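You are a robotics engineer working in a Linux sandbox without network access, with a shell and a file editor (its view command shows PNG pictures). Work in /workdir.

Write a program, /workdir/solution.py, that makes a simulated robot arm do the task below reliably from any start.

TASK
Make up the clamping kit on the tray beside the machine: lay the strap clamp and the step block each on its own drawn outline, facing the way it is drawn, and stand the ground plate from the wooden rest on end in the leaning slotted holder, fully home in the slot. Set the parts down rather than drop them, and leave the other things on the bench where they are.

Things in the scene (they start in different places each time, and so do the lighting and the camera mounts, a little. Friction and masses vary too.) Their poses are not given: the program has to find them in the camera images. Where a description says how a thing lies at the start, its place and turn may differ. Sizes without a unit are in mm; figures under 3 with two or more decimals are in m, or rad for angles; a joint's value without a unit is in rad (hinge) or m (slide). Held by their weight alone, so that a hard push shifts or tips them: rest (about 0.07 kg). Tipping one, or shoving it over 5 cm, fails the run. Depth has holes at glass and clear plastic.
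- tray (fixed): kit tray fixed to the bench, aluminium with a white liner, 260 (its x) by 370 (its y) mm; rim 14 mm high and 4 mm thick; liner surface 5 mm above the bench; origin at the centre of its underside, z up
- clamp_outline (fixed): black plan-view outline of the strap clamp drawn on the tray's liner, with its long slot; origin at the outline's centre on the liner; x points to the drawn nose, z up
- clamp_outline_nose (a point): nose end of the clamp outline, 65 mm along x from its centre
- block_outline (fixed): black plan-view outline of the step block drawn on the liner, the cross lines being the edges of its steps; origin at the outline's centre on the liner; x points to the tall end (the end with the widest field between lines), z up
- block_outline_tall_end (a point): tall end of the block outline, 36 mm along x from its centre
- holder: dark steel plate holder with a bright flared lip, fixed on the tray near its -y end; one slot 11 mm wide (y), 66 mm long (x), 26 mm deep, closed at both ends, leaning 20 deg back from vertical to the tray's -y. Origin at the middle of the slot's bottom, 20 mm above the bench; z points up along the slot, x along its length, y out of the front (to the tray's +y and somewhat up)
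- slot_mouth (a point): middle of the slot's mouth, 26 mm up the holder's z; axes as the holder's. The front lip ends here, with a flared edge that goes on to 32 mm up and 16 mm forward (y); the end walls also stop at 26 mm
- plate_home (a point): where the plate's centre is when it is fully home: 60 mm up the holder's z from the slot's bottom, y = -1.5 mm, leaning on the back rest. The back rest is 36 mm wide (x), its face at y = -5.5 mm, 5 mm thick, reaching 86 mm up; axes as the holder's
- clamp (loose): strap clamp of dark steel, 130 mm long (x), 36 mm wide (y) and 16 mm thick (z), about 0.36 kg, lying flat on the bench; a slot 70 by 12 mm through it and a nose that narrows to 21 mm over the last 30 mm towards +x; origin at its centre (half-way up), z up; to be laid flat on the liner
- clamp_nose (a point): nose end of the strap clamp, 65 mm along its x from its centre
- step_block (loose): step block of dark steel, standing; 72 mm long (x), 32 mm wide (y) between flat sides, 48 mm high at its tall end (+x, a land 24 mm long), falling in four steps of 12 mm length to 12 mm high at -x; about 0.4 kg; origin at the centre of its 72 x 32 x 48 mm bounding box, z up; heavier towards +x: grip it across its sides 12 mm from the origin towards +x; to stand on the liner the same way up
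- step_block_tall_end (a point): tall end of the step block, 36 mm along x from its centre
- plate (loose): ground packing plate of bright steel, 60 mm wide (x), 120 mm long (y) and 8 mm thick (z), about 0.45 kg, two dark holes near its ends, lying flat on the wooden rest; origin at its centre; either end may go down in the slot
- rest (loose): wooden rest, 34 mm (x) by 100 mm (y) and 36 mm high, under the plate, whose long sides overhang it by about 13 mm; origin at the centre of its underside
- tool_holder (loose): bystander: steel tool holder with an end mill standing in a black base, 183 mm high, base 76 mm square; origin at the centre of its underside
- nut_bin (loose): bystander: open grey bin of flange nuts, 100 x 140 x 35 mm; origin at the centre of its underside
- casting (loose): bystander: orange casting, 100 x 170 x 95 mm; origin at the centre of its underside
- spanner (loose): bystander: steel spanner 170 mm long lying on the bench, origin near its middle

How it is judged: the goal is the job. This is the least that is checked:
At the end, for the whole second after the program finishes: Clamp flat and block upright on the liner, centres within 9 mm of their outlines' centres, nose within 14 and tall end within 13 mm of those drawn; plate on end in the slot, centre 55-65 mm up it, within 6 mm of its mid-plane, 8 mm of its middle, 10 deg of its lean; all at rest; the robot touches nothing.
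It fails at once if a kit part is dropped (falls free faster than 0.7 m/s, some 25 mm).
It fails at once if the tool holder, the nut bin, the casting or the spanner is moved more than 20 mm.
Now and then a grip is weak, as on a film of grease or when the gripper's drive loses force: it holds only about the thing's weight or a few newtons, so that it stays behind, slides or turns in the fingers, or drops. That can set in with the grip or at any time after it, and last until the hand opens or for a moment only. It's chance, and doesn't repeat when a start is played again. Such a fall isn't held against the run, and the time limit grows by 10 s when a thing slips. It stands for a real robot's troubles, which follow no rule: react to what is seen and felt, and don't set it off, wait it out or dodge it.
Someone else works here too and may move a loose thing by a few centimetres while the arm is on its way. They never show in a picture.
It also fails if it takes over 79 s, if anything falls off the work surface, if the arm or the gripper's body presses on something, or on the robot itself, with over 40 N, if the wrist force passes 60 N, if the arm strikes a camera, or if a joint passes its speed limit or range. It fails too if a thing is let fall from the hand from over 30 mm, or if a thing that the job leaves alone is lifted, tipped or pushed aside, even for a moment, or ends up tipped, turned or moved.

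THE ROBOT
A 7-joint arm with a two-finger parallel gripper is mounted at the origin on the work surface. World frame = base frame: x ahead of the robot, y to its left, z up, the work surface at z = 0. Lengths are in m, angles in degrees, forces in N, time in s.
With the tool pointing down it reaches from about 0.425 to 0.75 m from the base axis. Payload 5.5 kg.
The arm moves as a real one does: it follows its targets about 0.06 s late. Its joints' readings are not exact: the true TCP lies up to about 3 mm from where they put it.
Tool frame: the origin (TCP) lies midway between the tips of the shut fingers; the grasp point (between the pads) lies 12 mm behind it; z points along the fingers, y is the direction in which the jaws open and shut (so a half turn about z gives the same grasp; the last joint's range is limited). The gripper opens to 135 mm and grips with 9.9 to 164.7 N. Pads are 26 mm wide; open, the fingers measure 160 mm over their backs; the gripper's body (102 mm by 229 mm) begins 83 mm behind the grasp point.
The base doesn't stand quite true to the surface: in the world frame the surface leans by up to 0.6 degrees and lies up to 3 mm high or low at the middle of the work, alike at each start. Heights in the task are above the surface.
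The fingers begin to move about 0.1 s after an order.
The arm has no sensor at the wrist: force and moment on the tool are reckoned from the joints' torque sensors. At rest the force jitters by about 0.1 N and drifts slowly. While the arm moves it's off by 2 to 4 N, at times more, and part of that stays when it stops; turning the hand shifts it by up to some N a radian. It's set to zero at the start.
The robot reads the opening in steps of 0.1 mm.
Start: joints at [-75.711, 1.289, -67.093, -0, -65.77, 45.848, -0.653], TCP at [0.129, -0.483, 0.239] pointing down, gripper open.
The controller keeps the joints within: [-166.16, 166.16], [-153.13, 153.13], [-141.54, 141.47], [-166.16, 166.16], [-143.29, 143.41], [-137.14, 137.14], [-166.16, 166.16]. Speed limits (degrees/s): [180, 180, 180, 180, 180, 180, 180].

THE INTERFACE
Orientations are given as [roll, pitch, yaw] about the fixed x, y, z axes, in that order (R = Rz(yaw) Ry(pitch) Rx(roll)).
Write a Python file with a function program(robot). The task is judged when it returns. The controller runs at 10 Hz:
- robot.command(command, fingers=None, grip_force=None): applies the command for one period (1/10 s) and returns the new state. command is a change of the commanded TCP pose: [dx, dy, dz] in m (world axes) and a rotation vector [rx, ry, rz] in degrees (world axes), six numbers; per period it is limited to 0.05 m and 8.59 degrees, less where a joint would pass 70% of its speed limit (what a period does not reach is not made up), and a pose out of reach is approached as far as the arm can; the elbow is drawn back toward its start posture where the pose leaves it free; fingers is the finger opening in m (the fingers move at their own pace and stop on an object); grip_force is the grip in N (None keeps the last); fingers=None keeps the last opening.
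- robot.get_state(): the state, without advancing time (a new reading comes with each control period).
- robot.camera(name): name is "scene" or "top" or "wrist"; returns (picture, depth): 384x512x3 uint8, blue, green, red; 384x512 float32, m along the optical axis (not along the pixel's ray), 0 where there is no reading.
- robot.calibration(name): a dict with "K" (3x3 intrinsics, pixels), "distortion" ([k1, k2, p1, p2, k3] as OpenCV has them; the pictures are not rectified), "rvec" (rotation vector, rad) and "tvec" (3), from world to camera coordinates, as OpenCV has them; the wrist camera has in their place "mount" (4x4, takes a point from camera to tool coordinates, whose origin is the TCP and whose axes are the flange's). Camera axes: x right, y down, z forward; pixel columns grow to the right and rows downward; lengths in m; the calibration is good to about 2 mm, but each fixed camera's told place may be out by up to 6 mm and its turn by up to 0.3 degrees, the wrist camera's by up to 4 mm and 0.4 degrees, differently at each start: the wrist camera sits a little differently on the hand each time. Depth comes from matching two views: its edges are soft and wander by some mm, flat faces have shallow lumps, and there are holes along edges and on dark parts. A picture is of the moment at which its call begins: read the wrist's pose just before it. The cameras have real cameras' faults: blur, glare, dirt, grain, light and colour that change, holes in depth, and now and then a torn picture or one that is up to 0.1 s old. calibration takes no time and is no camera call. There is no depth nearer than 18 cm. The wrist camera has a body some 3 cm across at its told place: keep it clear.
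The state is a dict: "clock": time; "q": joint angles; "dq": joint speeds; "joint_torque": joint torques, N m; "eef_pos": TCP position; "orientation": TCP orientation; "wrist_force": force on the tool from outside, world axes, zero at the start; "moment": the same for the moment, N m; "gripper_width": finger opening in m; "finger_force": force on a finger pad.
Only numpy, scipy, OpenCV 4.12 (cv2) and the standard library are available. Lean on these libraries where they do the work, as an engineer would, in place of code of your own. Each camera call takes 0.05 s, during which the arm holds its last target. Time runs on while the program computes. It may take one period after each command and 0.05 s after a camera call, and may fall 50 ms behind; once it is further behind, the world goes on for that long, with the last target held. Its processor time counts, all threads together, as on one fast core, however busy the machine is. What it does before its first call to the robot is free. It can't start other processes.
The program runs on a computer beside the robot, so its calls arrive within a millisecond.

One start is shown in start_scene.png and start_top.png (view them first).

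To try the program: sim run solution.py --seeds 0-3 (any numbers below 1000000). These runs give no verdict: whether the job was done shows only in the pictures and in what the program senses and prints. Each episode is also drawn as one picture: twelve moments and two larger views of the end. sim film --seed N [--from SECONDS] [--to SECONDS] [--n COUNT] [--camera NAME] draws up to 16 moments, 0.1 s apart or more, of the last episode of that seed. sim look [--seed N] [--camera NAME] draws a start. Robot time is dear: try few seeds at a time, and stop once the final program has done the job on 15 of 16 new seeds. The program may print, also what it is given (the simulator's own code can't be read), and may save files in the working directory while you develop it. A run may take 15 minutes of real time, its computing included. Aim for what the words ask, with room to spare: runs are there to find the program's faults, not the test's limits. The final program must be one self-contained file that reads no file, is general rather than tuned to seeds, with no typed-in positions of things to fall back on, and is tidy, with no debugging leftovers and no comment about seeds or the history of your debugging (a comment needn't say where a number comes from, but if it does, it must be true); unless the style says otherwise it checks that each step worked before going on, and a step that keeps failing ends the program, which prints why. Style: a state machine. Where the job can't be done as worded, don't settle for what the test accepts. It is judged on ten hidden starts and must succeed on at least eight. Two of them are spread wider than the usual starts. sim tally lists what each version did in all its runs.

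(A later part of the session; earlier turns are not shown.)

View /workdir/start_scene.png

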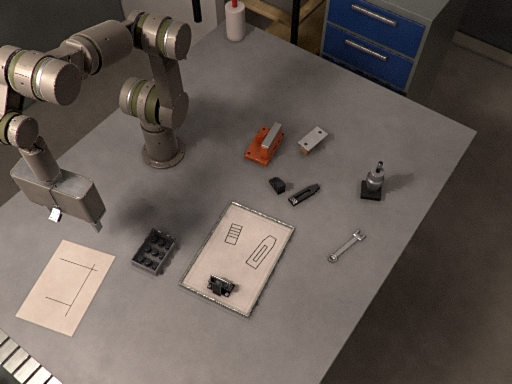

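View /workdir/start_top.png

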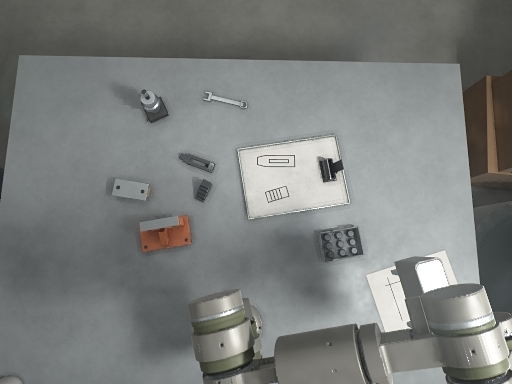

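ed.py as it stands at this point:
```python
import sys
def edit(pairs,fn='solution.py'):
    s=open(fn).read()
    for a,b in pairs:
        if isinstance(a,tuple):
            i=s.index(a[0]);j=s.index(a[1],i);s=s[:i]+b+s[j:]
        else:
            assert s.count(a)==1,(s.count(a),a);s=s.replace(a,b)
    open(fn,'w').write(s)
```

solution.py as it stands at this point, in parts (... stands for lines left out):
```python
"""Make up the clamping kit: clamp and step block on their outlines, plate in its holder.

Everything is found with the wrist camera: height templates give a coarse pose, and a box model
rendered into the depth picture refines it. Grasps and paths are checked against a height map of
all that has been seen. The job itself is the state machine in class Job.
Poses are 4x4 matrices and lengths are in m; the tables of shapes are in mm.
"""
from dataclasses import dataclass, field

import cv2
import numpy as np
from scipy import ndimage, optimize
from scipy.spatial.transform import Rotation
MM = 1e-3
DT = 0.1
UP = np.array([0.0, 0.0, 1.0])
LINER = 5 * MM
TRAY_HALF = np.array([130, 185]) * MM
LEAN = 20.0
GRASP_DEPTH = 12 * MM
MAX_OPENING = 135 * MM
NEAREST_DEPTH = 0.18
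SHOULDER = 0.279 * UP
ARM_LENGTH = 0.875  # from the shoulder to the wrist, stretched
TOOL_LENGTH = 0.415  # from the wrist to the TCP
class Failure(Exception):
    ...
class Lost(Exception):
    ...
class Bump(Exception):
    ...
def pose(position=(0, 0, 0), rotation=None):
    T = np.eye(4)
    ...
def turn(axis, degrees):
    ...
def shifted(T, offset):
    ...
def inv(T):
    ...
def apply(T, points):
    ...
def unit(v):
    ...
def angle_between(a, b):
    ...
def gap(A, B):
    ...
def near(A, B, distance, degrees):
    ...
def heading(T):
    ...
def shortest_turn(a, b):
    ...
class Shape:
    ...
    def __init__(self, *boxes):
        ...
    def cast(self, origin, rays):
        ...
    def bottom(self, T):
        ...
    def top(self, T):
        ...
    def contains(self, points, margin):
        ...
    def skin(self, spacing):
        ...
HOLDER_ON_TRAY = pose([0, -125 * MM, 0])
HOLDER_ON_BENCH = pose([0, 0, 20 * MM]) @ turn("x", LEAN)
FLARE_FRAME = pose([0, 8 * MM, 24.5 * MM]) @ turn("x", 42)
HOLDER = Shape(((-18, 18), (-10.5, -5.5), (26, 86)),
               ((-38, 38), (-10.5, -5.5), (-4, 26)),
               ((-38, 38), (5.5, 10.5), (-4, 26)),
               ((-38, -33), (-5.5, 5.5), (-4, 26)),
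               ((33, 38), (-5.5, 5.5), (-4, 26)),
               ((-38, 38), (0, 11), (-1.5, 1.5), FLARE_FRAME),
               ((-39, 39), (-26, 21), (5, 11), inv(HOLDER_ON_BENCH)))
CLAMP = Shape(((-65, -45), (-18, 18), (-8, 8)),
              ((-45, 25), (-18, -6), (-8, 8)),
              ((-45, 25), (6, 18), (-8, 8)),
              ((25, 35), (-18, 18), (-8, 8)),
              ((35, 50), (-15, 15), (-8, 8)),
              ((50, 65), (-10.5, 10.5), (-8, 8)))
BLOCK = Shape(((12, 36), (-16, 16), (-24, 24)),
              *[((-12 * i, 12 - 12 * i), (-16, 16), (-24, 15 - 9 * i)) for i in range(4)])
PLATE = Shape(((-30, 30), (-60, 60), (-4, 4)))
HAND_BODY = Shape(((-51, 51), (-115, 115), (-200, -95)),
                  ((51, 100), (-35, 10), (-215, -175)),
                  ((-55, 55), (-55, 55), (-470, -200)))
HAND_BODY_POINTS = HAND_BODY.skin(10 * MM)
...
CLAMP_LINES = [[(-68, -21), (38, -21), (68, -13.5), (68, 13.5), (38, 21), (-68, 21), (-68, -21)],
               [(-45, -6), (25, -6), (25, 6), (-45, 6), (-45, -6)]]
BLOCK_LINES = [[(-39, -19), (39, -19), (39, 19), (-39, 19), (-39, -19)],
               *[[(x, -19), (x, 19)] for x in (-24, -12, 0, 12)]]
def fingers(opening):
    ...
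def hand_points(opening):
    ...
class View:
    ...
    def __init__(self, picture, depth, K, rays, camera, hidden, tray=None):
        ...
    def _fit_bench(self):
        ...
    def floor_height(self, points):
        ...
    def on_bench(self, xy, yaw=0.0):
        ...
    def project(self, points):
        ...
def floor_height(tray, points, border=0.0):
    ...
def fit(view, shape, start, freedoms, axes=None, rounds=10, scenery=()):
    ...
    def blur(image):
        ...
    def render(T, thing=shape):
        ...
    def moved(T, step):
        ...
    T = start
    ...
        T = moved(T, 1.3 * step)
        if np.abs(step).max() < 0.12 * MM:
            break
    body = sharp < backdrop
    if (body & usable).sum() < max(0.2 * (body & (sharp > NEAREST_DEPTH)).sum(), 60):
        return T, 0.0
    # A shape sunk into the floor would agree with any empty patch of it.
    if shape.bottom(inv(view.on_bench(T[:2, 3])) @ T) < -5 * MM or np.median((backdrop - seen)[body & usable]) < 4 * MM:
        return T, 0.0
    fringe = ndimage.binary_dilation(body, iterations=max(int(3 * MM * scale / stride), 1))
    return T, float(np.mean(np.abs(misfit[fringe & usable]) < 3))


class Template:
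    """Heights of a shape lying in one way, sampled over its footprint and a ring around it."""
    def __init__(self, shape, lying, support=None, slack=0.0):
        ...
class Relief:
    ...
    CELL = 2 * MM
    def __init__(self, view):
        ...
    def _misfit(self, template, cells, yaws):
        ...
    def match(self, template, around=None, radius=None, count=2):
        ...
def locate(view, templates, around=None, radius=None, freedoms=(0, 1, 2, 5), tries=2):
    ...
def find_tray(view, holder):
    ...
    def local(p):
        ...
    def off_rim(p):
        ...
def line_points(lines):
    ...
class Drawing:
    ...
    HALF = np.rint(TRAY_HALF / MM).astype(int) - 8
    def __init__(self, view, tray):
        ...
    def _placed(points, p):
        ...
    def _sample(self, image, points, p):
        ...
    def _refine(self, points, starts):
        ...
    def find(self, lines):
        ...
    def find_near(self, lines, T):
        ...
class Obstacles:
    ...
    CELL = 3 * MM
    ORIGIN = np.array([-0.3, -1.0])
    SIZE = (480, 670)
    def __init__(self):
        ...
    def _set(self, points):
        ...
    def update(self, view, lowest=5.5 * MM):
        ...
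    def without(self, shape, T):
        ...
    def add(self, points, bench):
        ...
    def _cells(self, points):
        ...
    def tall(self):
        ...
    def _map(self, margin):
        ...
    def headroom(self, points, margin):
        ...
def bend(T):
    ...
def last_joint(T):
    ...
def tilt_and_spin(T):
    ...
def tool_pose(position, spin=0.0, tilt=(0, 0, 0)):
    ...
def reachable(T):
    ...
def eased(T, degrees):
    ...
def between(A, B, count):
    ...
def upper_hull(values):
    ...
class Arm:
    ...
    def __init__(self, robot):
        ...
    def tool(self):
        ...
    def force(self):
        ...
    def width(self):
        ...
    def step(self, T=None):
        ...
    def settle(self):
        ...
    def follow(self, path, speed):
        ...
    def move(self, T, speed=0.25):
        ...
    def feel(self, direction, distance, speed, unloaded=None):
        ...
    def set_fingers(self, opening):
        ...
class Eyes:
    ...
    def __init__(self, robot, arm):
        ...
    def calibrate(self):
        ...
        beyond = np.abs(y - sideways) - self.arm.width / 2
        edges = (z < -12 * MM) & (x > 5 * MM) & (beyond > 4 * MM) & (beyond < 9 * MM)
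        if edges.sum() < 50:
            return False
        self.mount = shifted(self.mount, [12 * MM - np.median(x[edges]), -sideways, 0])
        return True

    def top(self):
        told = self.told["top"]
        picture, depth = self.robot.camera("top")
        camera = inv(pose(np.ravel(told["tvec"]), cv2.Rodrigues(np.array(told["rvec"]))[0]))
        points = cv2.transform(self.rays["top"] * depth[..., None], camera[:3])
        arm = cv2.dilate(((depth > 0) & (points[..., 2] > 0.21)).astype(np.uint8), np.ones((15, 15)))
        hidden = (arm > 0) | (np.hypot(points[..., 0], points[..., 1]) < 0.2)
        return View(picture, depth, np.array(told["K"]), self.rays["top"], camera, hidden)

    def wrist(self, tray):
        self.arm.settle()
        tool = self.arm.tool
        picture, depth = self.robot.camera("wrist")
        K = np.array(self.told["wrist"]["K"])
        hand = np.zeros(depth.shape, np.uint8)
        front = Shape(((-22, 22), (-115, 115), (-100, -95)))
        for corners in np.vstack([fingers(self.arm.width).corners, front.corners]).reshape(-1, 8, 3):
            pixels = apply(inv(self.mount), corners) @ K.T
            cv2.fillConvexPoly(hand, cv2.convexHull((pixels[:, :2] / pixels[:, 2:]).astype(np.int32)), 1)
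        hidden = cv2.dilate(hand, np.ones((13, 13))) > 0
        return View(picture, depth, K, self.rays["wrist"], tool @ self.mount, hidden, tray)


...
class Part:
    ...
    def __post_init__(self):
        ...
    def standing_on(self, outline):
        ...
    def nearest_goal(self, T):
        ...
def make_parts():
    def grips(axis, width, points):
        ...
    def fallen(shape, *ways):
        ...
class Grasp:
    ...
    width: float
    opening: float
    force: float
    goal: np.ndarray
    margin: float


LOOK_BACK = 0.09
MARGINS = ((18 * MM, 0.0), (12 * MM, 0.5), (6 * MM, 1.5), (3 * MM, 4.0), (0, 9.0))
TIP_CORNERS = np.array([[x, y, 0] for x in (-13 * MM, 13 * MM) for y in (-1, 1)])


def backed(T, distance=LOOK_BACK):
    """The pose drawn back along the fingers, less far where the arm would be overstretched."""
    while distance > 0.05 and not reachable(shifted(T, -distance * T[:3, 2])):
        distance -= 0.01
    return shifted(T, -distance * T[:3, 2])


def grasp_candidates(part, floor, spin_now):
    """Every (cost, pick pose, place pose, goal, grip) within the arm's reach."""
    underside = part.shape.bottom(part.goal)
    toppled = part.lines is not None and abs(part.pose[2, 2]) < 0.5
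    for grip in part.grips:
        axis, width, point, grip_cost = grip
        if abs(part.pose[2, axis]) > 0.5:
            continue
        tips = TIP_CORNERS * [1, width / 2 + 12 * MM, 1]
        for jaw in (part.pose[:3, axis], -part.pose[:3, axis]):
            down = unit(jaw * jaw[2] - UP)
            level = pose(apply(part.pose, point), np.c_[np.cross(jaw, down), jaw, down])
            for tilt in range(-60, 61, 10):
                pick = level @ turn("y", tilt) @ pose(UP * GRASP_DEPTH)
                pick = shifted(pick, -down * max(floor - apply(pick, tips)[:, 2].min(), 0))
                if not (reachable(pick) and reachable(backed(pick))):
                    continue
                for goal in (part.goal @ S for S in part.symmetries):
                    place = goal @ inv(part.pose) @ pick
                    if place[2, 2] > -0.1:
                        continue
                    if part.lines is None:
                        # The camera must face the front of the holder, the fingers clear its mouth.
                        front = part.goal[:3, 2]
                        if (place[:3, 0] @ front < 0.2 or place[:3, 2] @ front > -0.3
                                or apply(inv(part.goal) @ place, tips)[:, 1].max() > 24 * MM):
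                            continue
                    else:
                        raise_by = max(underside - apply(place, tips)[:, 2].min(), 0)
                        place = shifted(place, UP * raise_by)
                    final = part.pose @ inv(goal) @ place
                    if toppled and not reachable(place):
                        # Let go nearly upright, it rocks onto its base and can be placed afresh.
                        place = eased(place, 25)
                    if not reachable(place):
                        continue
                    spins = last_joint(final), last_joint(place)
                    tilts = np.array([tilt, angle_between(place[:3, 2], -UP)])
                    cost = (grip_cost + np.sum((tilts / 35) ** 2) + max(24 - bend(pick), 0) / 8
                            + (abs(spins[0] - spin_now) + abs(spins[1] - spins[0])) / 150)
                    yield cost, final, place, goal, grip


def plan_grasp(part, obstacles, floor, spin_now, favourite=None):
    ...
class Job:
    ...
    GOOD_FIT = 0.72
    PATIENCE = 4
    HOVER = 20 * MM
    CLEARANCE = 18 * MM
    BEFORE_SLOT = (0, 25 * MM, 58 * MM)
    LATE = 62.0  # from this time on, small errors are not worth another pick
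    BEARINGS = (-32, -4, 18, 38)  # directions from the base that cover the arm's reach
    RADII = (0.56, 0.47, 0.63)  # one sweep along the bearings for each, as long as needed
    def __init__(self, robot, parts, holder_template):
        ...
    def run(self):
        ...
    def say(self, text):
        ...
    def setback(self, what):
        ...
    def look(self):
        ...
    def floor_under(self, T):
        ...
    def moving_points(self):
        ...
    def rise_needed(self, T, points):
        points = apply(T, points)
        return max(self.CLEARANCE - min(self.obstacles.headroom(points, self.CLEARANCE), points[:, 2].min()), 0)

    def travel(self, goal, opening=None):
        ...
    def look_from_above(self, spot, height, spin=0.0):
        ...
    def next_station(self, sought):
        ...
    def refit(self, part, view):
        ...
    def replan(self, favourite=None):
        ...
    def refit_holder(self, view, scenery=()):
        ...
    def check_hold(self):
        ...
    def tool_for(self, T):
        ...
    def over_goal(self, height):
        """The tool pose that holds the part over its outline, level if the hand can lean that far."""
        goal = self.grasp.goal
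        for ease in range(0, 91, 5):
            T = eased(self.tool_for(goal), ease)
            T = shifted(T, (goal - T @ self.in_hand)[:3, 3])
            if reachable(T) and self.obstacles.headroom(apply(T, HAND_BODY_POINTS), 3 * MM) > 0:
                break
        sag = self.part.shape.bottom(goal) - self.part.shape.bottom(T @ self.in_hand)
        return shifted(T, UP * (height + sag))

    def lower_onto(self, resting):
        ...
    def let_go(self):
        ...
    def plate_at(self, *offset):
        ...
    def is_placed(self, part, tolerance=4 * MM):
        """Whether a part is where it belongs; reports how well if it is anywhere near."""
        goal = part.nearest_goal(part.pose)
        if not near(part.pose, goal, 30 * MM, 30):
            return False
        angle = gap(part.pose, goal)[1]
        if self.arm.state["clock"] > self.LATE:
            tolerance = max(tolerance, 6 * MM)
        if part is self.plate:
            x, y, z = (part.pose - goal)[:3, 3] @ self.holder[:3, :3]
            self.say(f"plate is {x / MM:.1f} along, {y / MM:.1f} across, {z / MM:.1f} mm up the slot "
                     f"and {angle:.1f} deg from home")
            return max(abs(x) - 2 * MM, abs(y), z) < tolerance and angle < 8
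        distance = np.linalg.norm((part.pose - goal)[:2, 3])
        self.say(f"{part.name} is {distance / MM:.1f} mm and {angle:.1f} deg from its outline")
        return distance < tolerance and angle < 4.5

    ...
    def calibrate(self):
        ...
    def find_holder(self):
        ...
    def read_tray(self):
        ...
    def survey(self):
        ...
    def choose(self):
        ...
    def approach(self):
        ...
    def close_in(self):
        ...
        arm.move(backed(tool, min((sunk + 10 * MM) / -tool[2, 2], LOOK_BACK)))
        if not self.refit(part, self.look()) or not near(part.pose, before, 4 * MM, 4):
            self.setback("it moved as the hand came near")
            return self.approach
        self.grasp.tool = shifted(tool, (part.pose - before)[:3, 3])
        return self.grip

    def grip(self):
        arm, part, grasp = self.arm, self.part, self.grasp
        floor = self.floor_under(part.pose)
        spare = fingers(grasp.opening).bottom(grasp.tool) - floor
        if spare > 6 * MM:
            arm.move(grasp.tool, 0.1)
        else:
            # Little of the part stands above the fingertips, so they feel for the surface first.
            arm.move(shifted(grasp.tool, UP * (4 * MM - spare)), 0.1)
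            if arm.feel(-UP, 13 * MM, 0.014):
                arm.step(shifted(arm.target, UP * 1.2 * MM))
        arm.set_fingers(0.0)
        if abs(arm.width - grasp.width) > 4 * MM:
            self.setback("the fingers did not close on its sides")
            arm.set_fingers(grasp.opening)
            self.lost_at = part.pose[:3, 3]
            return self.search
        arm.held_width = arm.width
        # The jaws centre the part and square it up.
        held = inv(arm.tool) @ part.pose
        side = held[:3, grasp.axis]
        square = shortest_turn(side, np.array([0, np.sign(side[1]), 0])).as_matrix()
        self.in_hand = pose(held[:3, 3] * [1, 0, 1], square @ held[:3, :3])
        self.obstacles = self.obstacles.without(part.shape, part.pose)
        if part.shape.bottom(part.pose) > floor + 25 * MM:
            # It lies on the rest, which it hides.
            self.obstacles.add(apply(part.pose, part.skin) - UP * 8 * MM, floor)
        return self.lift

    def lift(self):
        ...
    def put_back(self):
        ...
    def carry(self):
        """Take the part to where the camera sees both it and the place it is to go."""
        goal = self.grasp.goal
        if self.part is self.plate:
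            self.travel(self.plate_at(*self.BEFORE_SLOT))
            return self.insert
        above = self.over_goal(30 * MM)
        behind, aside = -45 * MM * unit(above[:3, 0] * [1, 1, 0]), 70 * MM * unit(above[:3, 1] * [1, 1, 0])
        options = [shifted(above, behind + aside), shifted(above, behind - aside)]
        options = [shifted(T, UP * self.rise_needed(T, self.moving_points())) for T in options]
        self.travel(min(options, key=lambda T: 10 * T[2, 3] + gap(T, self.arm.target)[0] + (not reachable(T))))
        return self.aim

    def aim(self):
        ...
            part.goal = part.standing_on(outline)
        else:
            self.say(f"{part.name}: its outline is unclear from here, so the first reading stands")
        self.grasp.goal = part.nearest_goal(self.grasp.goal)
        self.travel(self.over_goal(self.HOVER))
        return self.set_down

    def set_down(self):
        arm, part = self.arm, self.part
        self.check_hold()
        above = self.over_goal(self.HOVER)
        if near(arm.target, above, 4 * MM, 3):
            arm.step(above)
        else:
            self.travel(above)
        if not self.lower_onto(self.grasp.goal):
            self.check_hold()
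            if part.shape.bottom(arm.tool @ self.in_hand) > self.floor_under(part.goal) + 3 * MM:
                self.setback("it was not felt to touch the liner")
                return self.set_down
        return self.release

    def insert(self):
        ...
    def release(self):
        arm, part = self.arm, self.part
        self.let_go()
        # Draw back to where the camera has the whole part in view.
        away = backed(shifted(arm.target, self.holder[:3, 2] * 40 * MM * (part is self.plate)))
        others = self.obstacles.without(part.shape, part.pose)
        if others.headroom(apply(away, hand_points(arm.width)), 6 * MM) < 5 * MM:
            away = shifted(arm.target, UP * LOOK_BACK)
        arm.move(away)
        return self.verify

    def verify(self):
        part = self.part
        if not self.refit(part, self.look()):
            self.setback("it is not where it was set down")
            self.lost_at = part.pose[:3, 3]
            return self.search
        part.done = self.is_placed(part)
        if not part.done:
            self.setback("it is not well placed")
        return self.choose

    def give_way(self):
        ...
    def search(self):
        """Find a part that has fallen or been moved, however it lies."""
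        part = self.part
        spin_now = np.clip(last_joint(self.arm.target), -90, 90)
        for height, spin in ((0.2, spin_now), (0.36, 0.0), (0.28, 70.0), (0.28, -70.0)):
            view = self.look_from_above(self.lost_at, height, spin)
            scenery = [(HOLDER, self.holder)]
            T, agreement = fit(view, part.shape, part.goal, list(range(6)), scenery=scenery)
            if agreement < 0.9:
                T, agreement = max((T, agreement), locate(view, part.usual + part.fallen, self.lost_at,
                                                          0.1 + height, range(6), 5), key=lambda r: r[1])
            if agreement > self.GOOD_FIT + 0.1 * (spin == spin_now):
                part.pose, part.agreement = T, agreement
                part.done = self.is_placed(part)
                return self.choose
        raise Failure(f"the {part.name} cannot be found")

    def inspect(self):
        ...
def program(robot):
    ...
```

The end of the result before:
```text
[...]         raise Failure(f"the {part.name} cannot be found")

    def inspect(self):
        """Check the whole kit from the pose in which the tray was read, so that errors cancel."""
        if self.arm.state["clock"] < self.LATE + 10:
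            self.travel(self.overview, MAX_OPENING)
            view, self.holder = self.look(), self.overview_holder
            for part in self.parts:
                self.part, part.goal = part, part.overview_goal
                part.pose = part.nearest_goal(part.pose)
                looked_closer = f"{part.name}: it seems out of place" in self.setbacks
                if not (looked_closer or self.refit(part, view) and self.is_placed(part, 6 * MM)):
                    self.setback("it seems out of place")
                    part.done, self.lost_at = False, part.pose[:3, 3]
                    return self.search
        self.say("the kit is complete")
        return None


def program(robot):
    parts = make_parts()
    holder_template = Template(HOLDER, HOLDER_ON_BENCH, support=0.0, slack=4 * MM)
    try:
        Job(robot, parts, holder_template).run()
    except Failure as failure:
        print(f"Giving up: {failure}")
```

```bash
cd /workdir; python3 - <<'E'
from ed import edit
edit([
("""    if shape.bottom(inv(view.on_bench(T[:2, 3])) @ T) < -5 * MM or np.median((backdrop - seen)[body & usable]) < 4 * MM:
""","""    sunk = shape.bottom(inv(view.on_bench(T[:2, 3])) @ T) < -5 * MM
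    if sunk or np.median((backdrop - seen)[body & usable]) < 4 * MM:
"""),
("""        return max(self.CLEARANCE - min(self.obstacles.headroom(points, self.CLEARANCE), points[:, 2].min()), 0)
""","""        room = min(self.obstacles.headroom(points, self.CLEARANCE), points[:, 2].min())
        return max(self.CLEARANCE - room, 0)
"""),
("""        self.travel(min(options, key=lambda T: 10 * T[2, 3] + gap(T, self.arm.target)[0] + (not reachable(T))))
""","""        options = [T for T in options if reachable(T)] or options
        self.travel(min(options, key=lambda T: 10 * T[2, 3] + gap(T, self.arm.target)[0]))
"""),
("        goal = self.grasp.goal\n        if self.part is self.plate:","        if self.part is self.plate:"),
("""        hidden = (arm > 0) | (np.hypot(points[..., 0], points[..., 1]) < 0.2)
""","""        radius = np.hypot(points[..., 0], points[..., 1])
        hidden = (arm > 0) | (points[..., 0] < 0) | (radius < 0.2) | (radius > 1.05)
"""),
("    def top(self):\n        told","    def top(self):\n        \"\"\"The top camera's view of the space in front of the robot, without the arm.\"\"\"\n        told"),
("    def wrist(self, tray):\n","    def wrist(self, tray):\n        \"\"\"The wrist camera's view once the arm is still, without the hand.\"\"\"\n"),
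("""        if self.arm.state["clock"] > self.LATE:
            tolerance = max(tolerance, 6 * MM)
""",""),
("""        distance = np.linalg.norm((part.pose - goal)[:2, 3])
""","""        if self.arm.state["clock"] > self.LATE:
            tolerance = max(tolerance, 6 * MM)
        distance = np.linalg.norm((part.pose - goal)[:2, 3])
"""),
("""        for height, spin in ((0.2, spin_now), (0.36, 0.0), (0.28, 70.0), (0.28, -70.0)):
""","""        for height, spin, good_fit in ((0.2, spin_now, 0.82), (0.36, 0.0, 0.78),
                                       (0.28, 70.0, self.GOOD_FIT), (0.28, -70.0, self.GOOD_FIT)):
"""),
("            if agreement > self.GOOD_FIT + 0.1 * (spin == spin_now):","            if agreement > good_fit:"),
("""        away = backed(shifted(arm.target, self.holder[:3, 2] * 40 * MM * (part is self.plate)))
""","""        away = backed(arm.target)
        if part is self.plate:
            away = shifted(away, self.holder[:3, 2] * 40 * MM)
"""),
("    def grip(self):\n","    def grip(self):\n        \"\"\"Close on the part; the opening tells whether the fingers are on its sides.\"\"\"\n"),
("    def set_down(self):\n","    def set_down(self):\n        \"\"\"Check the hold once more and lower the part until the liner carries it.\"\"\"\n"),
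("    def verify(self):\n","    def verify(self):\n        \"\"\"See where the part has come to rest; if that is not good enough it is picked again.\"\"\"\n"),
("def grasp_candidates(part, floor, spin_now):\n    \"\"\"Every (cost, pick pose, place pose, goal, grip) within the arm's reach.\"\"\"","def grasp_candidates(part, floor, spin_now):\n    \"\"\"Every (cost, pick pose, place pose, goal, grip) within reach, leaning about the jaws' axis.\"\"\""),
("MARGINS = ((18 * MM, 0.0), (12 * MM, 0.5), (6 * MM, 1.5), (3 * MM, 4.0), (0, 9.0))","MARGINS = ((18 * MM, 0.0), (12 * MM, 0.5), (6 * MM, 1.5), (3 * MM, 4.0), (0, 9.0))  # clearance, cost"),
("LOOK_BACK = 0.09\n","LOOK_BACK = 0.09  # how far back along the fingers a part is looked at from\n"),
('''Everything is found with the wrist camera: height templates give a coarse pose, and a box model
rendered into the depth picture refines it. Grasps and paths are checked against a height map of
all that has been seen. The job itself is the state machine in class Job.''','''Parts and holder are found with the wrist camera: height templates give a coarse pose, and a box
model rendered into the depth picture refines it. The outlines are read from its colour picture.
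Grasps and paths are checked against a height map of all that the top and wrist cameras have seen.
The job itself is the state machine in class Job. For each part it runs

    choose > approach > close_in > grip > lift > carry > (aim > set_down | insert) > release > verify

and put_back, give_way and search recover from slips, bumps and things that have been moved.'''),
])
E
awk 'length>110' solution.py; sim run solution.py --seeds 200-207 | grep -v drawn
```

```text
seed 200: ran (49.18 s, 0.33 s of it while the program computed)
  peaks (forces smoothed over 0.04 s; joint_speed as a share of its limit): {'wrist_N': 23.37, 'joint_speed': 0.55}
  printed:
     18.8 s  block is 0.2 mm and 0.1 deg from its outline
     31.5 s  clamp is 0.6 mm and 0.3 deg from its outline
     45.8 s  plate is -0.8 along, -0.9 across, -0.3 mm up the slot and 1.4 deg from home
     47.8 s  plate is -1.1 along, -1.2 across, -0.9 mm up the slot and 1.1 deg from home
     47.8 s  block is 1.5 mm and 1.4 deg from its outline
     47.8 s  clamp is 1.1 mm and 0.2 deg from its outline
     47.8 s  the kit is complete
seed 201: stopped at 42.14 s: the force at the wrist passed 60 N (42.14 s, 0.16 s of it while the program computed)
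  peaks (forces smoothed over 0.04 s; joint_speed as a share of its limit): {'wrist_N': 63.3, 'joint_speed': 0.43}
  printed:
     21.1 s  plate is 1.4 along, -1.3 across, -0.9 mm up the slot and 0.6 deg from home
     31.2 s  block is 1.1 mm and 1.2 deg from its outline
seed 202: stopped at 43.58 s: the force at the wrist passed 60 N (43.58 s, 0.14 s of it while the program computed)
  peaks (forces smoothed over 0.04 s; joint_speed as a share of its limit): {'wrist_N': 60.68, 'joint_speed': 0.48}
  printed:
     21.9 s  plate is -0.1 along, -1.0 across, -0.8 mm up the slot and 1.1 deg from home
     32.8 s  block is 0.1 mm and 0.8 deg from its outline
seed 203: ran (52.84 s, 0.24 s of it while the program computed)
  peaks (forces smoothed over 0.04 s; joint_speed as a share of its limit): {'wrist_N': 20.2, 'joint_speed': 0.38}; upsets: ['clamp was moved 23 mm at 9.2 s']
  printed:
     21.9 s  plate is -0.1 along, -0.5 across, -0.4 mm up the slot and 1.9 deg from home
     32.8 s  block is 0.3 mm and 0.3 deg from its outline
     37.9 s  clamp: the part slipped out of the fingers
     49.4 s  clamp is 0.3 mm and 0.1 deg from its outline
     51.5 s  plate is 0.6 along, -0.9 across, -0.9 mm up the slot and 1.5 deg from home
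     51.5 s  block is 0.4 mm and 0.4 deg from its outline
     51.5 s  clamp is 0.5 mm and 0.2 deg from its outline
     51.5 s  the kit is complete
seed 204: stopped at 29.20 s: the force at the wrist passed 60 N (29.2 s, 0.72 s of it while the program computed)
  peaks (forces smoothed over 0.04 s; joint_speed as a share of its limit): {'wrist_N': 64.18, 'joint_speed': 0.53}
  printed:
     18.8 s  block is 0.7 mm and 1.0 deg from its outline
seed 205: ran (48.28 s, 0.42 s of it while the program computed)
  peaks (forces smoothed over 0.04 s; joint_speed as a share of its limit): {'wrist_N': 18.08, 'joint_speed': 0.6}; upsets: ['clamp was moved 21 mm at 13.1 s']
  printed:
     21.4 s  plate is 1.3 along, -0.8 across, -1.1 mm up the slot and 1.7 deg from home
     32.6 s  block is 1.5 mm and 0.1 deg from its outline
     44.8 s  clamp is 1.0 mm and 0.5 deg from its outline
     46.9 s  plate is 1.3 along, -0.9 across, 0.1 mm up the slot and 1.7 deg from home
     46.9 s  block is 0.9 mm and 0.9 deg from its outline
     46.9 s  clamp is 0.4 mm and 0.5 deg from its outline
     46.9 s  the kit is complete
seed 206: ran (51.48 s, 0.73 s of it while the program computed)
  peaks (forces smoothed over 0.04 s; joint_speed as a share of its limit): {'wrist_N': 22.48, 'joint_speed': 0.41}; upsets: ['clamp was moved 22 mm at 24.0 s']
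  printed:
     22.8 s  plate is 0.6 along, -1.3 across, 0.3 mm up the slot and 1.0 deg from home
     34.4 s  block is 1.4 mm and 0.4 deg from its outline
     48.4 s  clamp is 0.4 mm and 0.4 deg from its outline
     50.1 s  plate is 0.7 along, -1.2 across, -0.6 mm up the slot and 0.8 deg from home
     50.1 s  block is 1.9 mm and 0.4 deg from its outline
     50.1 s  clamp is 2.0 mm and 0.0 deg from its outline
     50.1 s  the kit is complete
seed 207: ran (55.91 s, 0.11 s of it while the program computed)
  peaks (forces smoothed over 0.04 s; joint_speed as a share of its limit): {'wrist_N': 22.81, 'joint_speed': 0.46}; upsets: ['clamp was moved 16 mm at 9.1 s']
  printed:
     22.8 s  plate is -0.1 along, -0.8 across, -0.7 mm up the slot and 1.2 deg from home
     33.4 s  block is 0.1 mm and 0.2 deg from its outline
     40.2 s  clamp: the part slipped out of the fingers
     52.1 s  clamp is 0.7 mm and 0.1 deg from its outline
     54.6 s  plate is 0.6 along, -1.0 across, -0.7 mm up the slot and 1.6 deg from home
     54.6 s  block is 1.2 mm and 0.4 deg from its outline
     54.6 s  clamp is 1.0 mm and 0.4 deg from its outline
     54.6 s  the kit is complete
8 run
```

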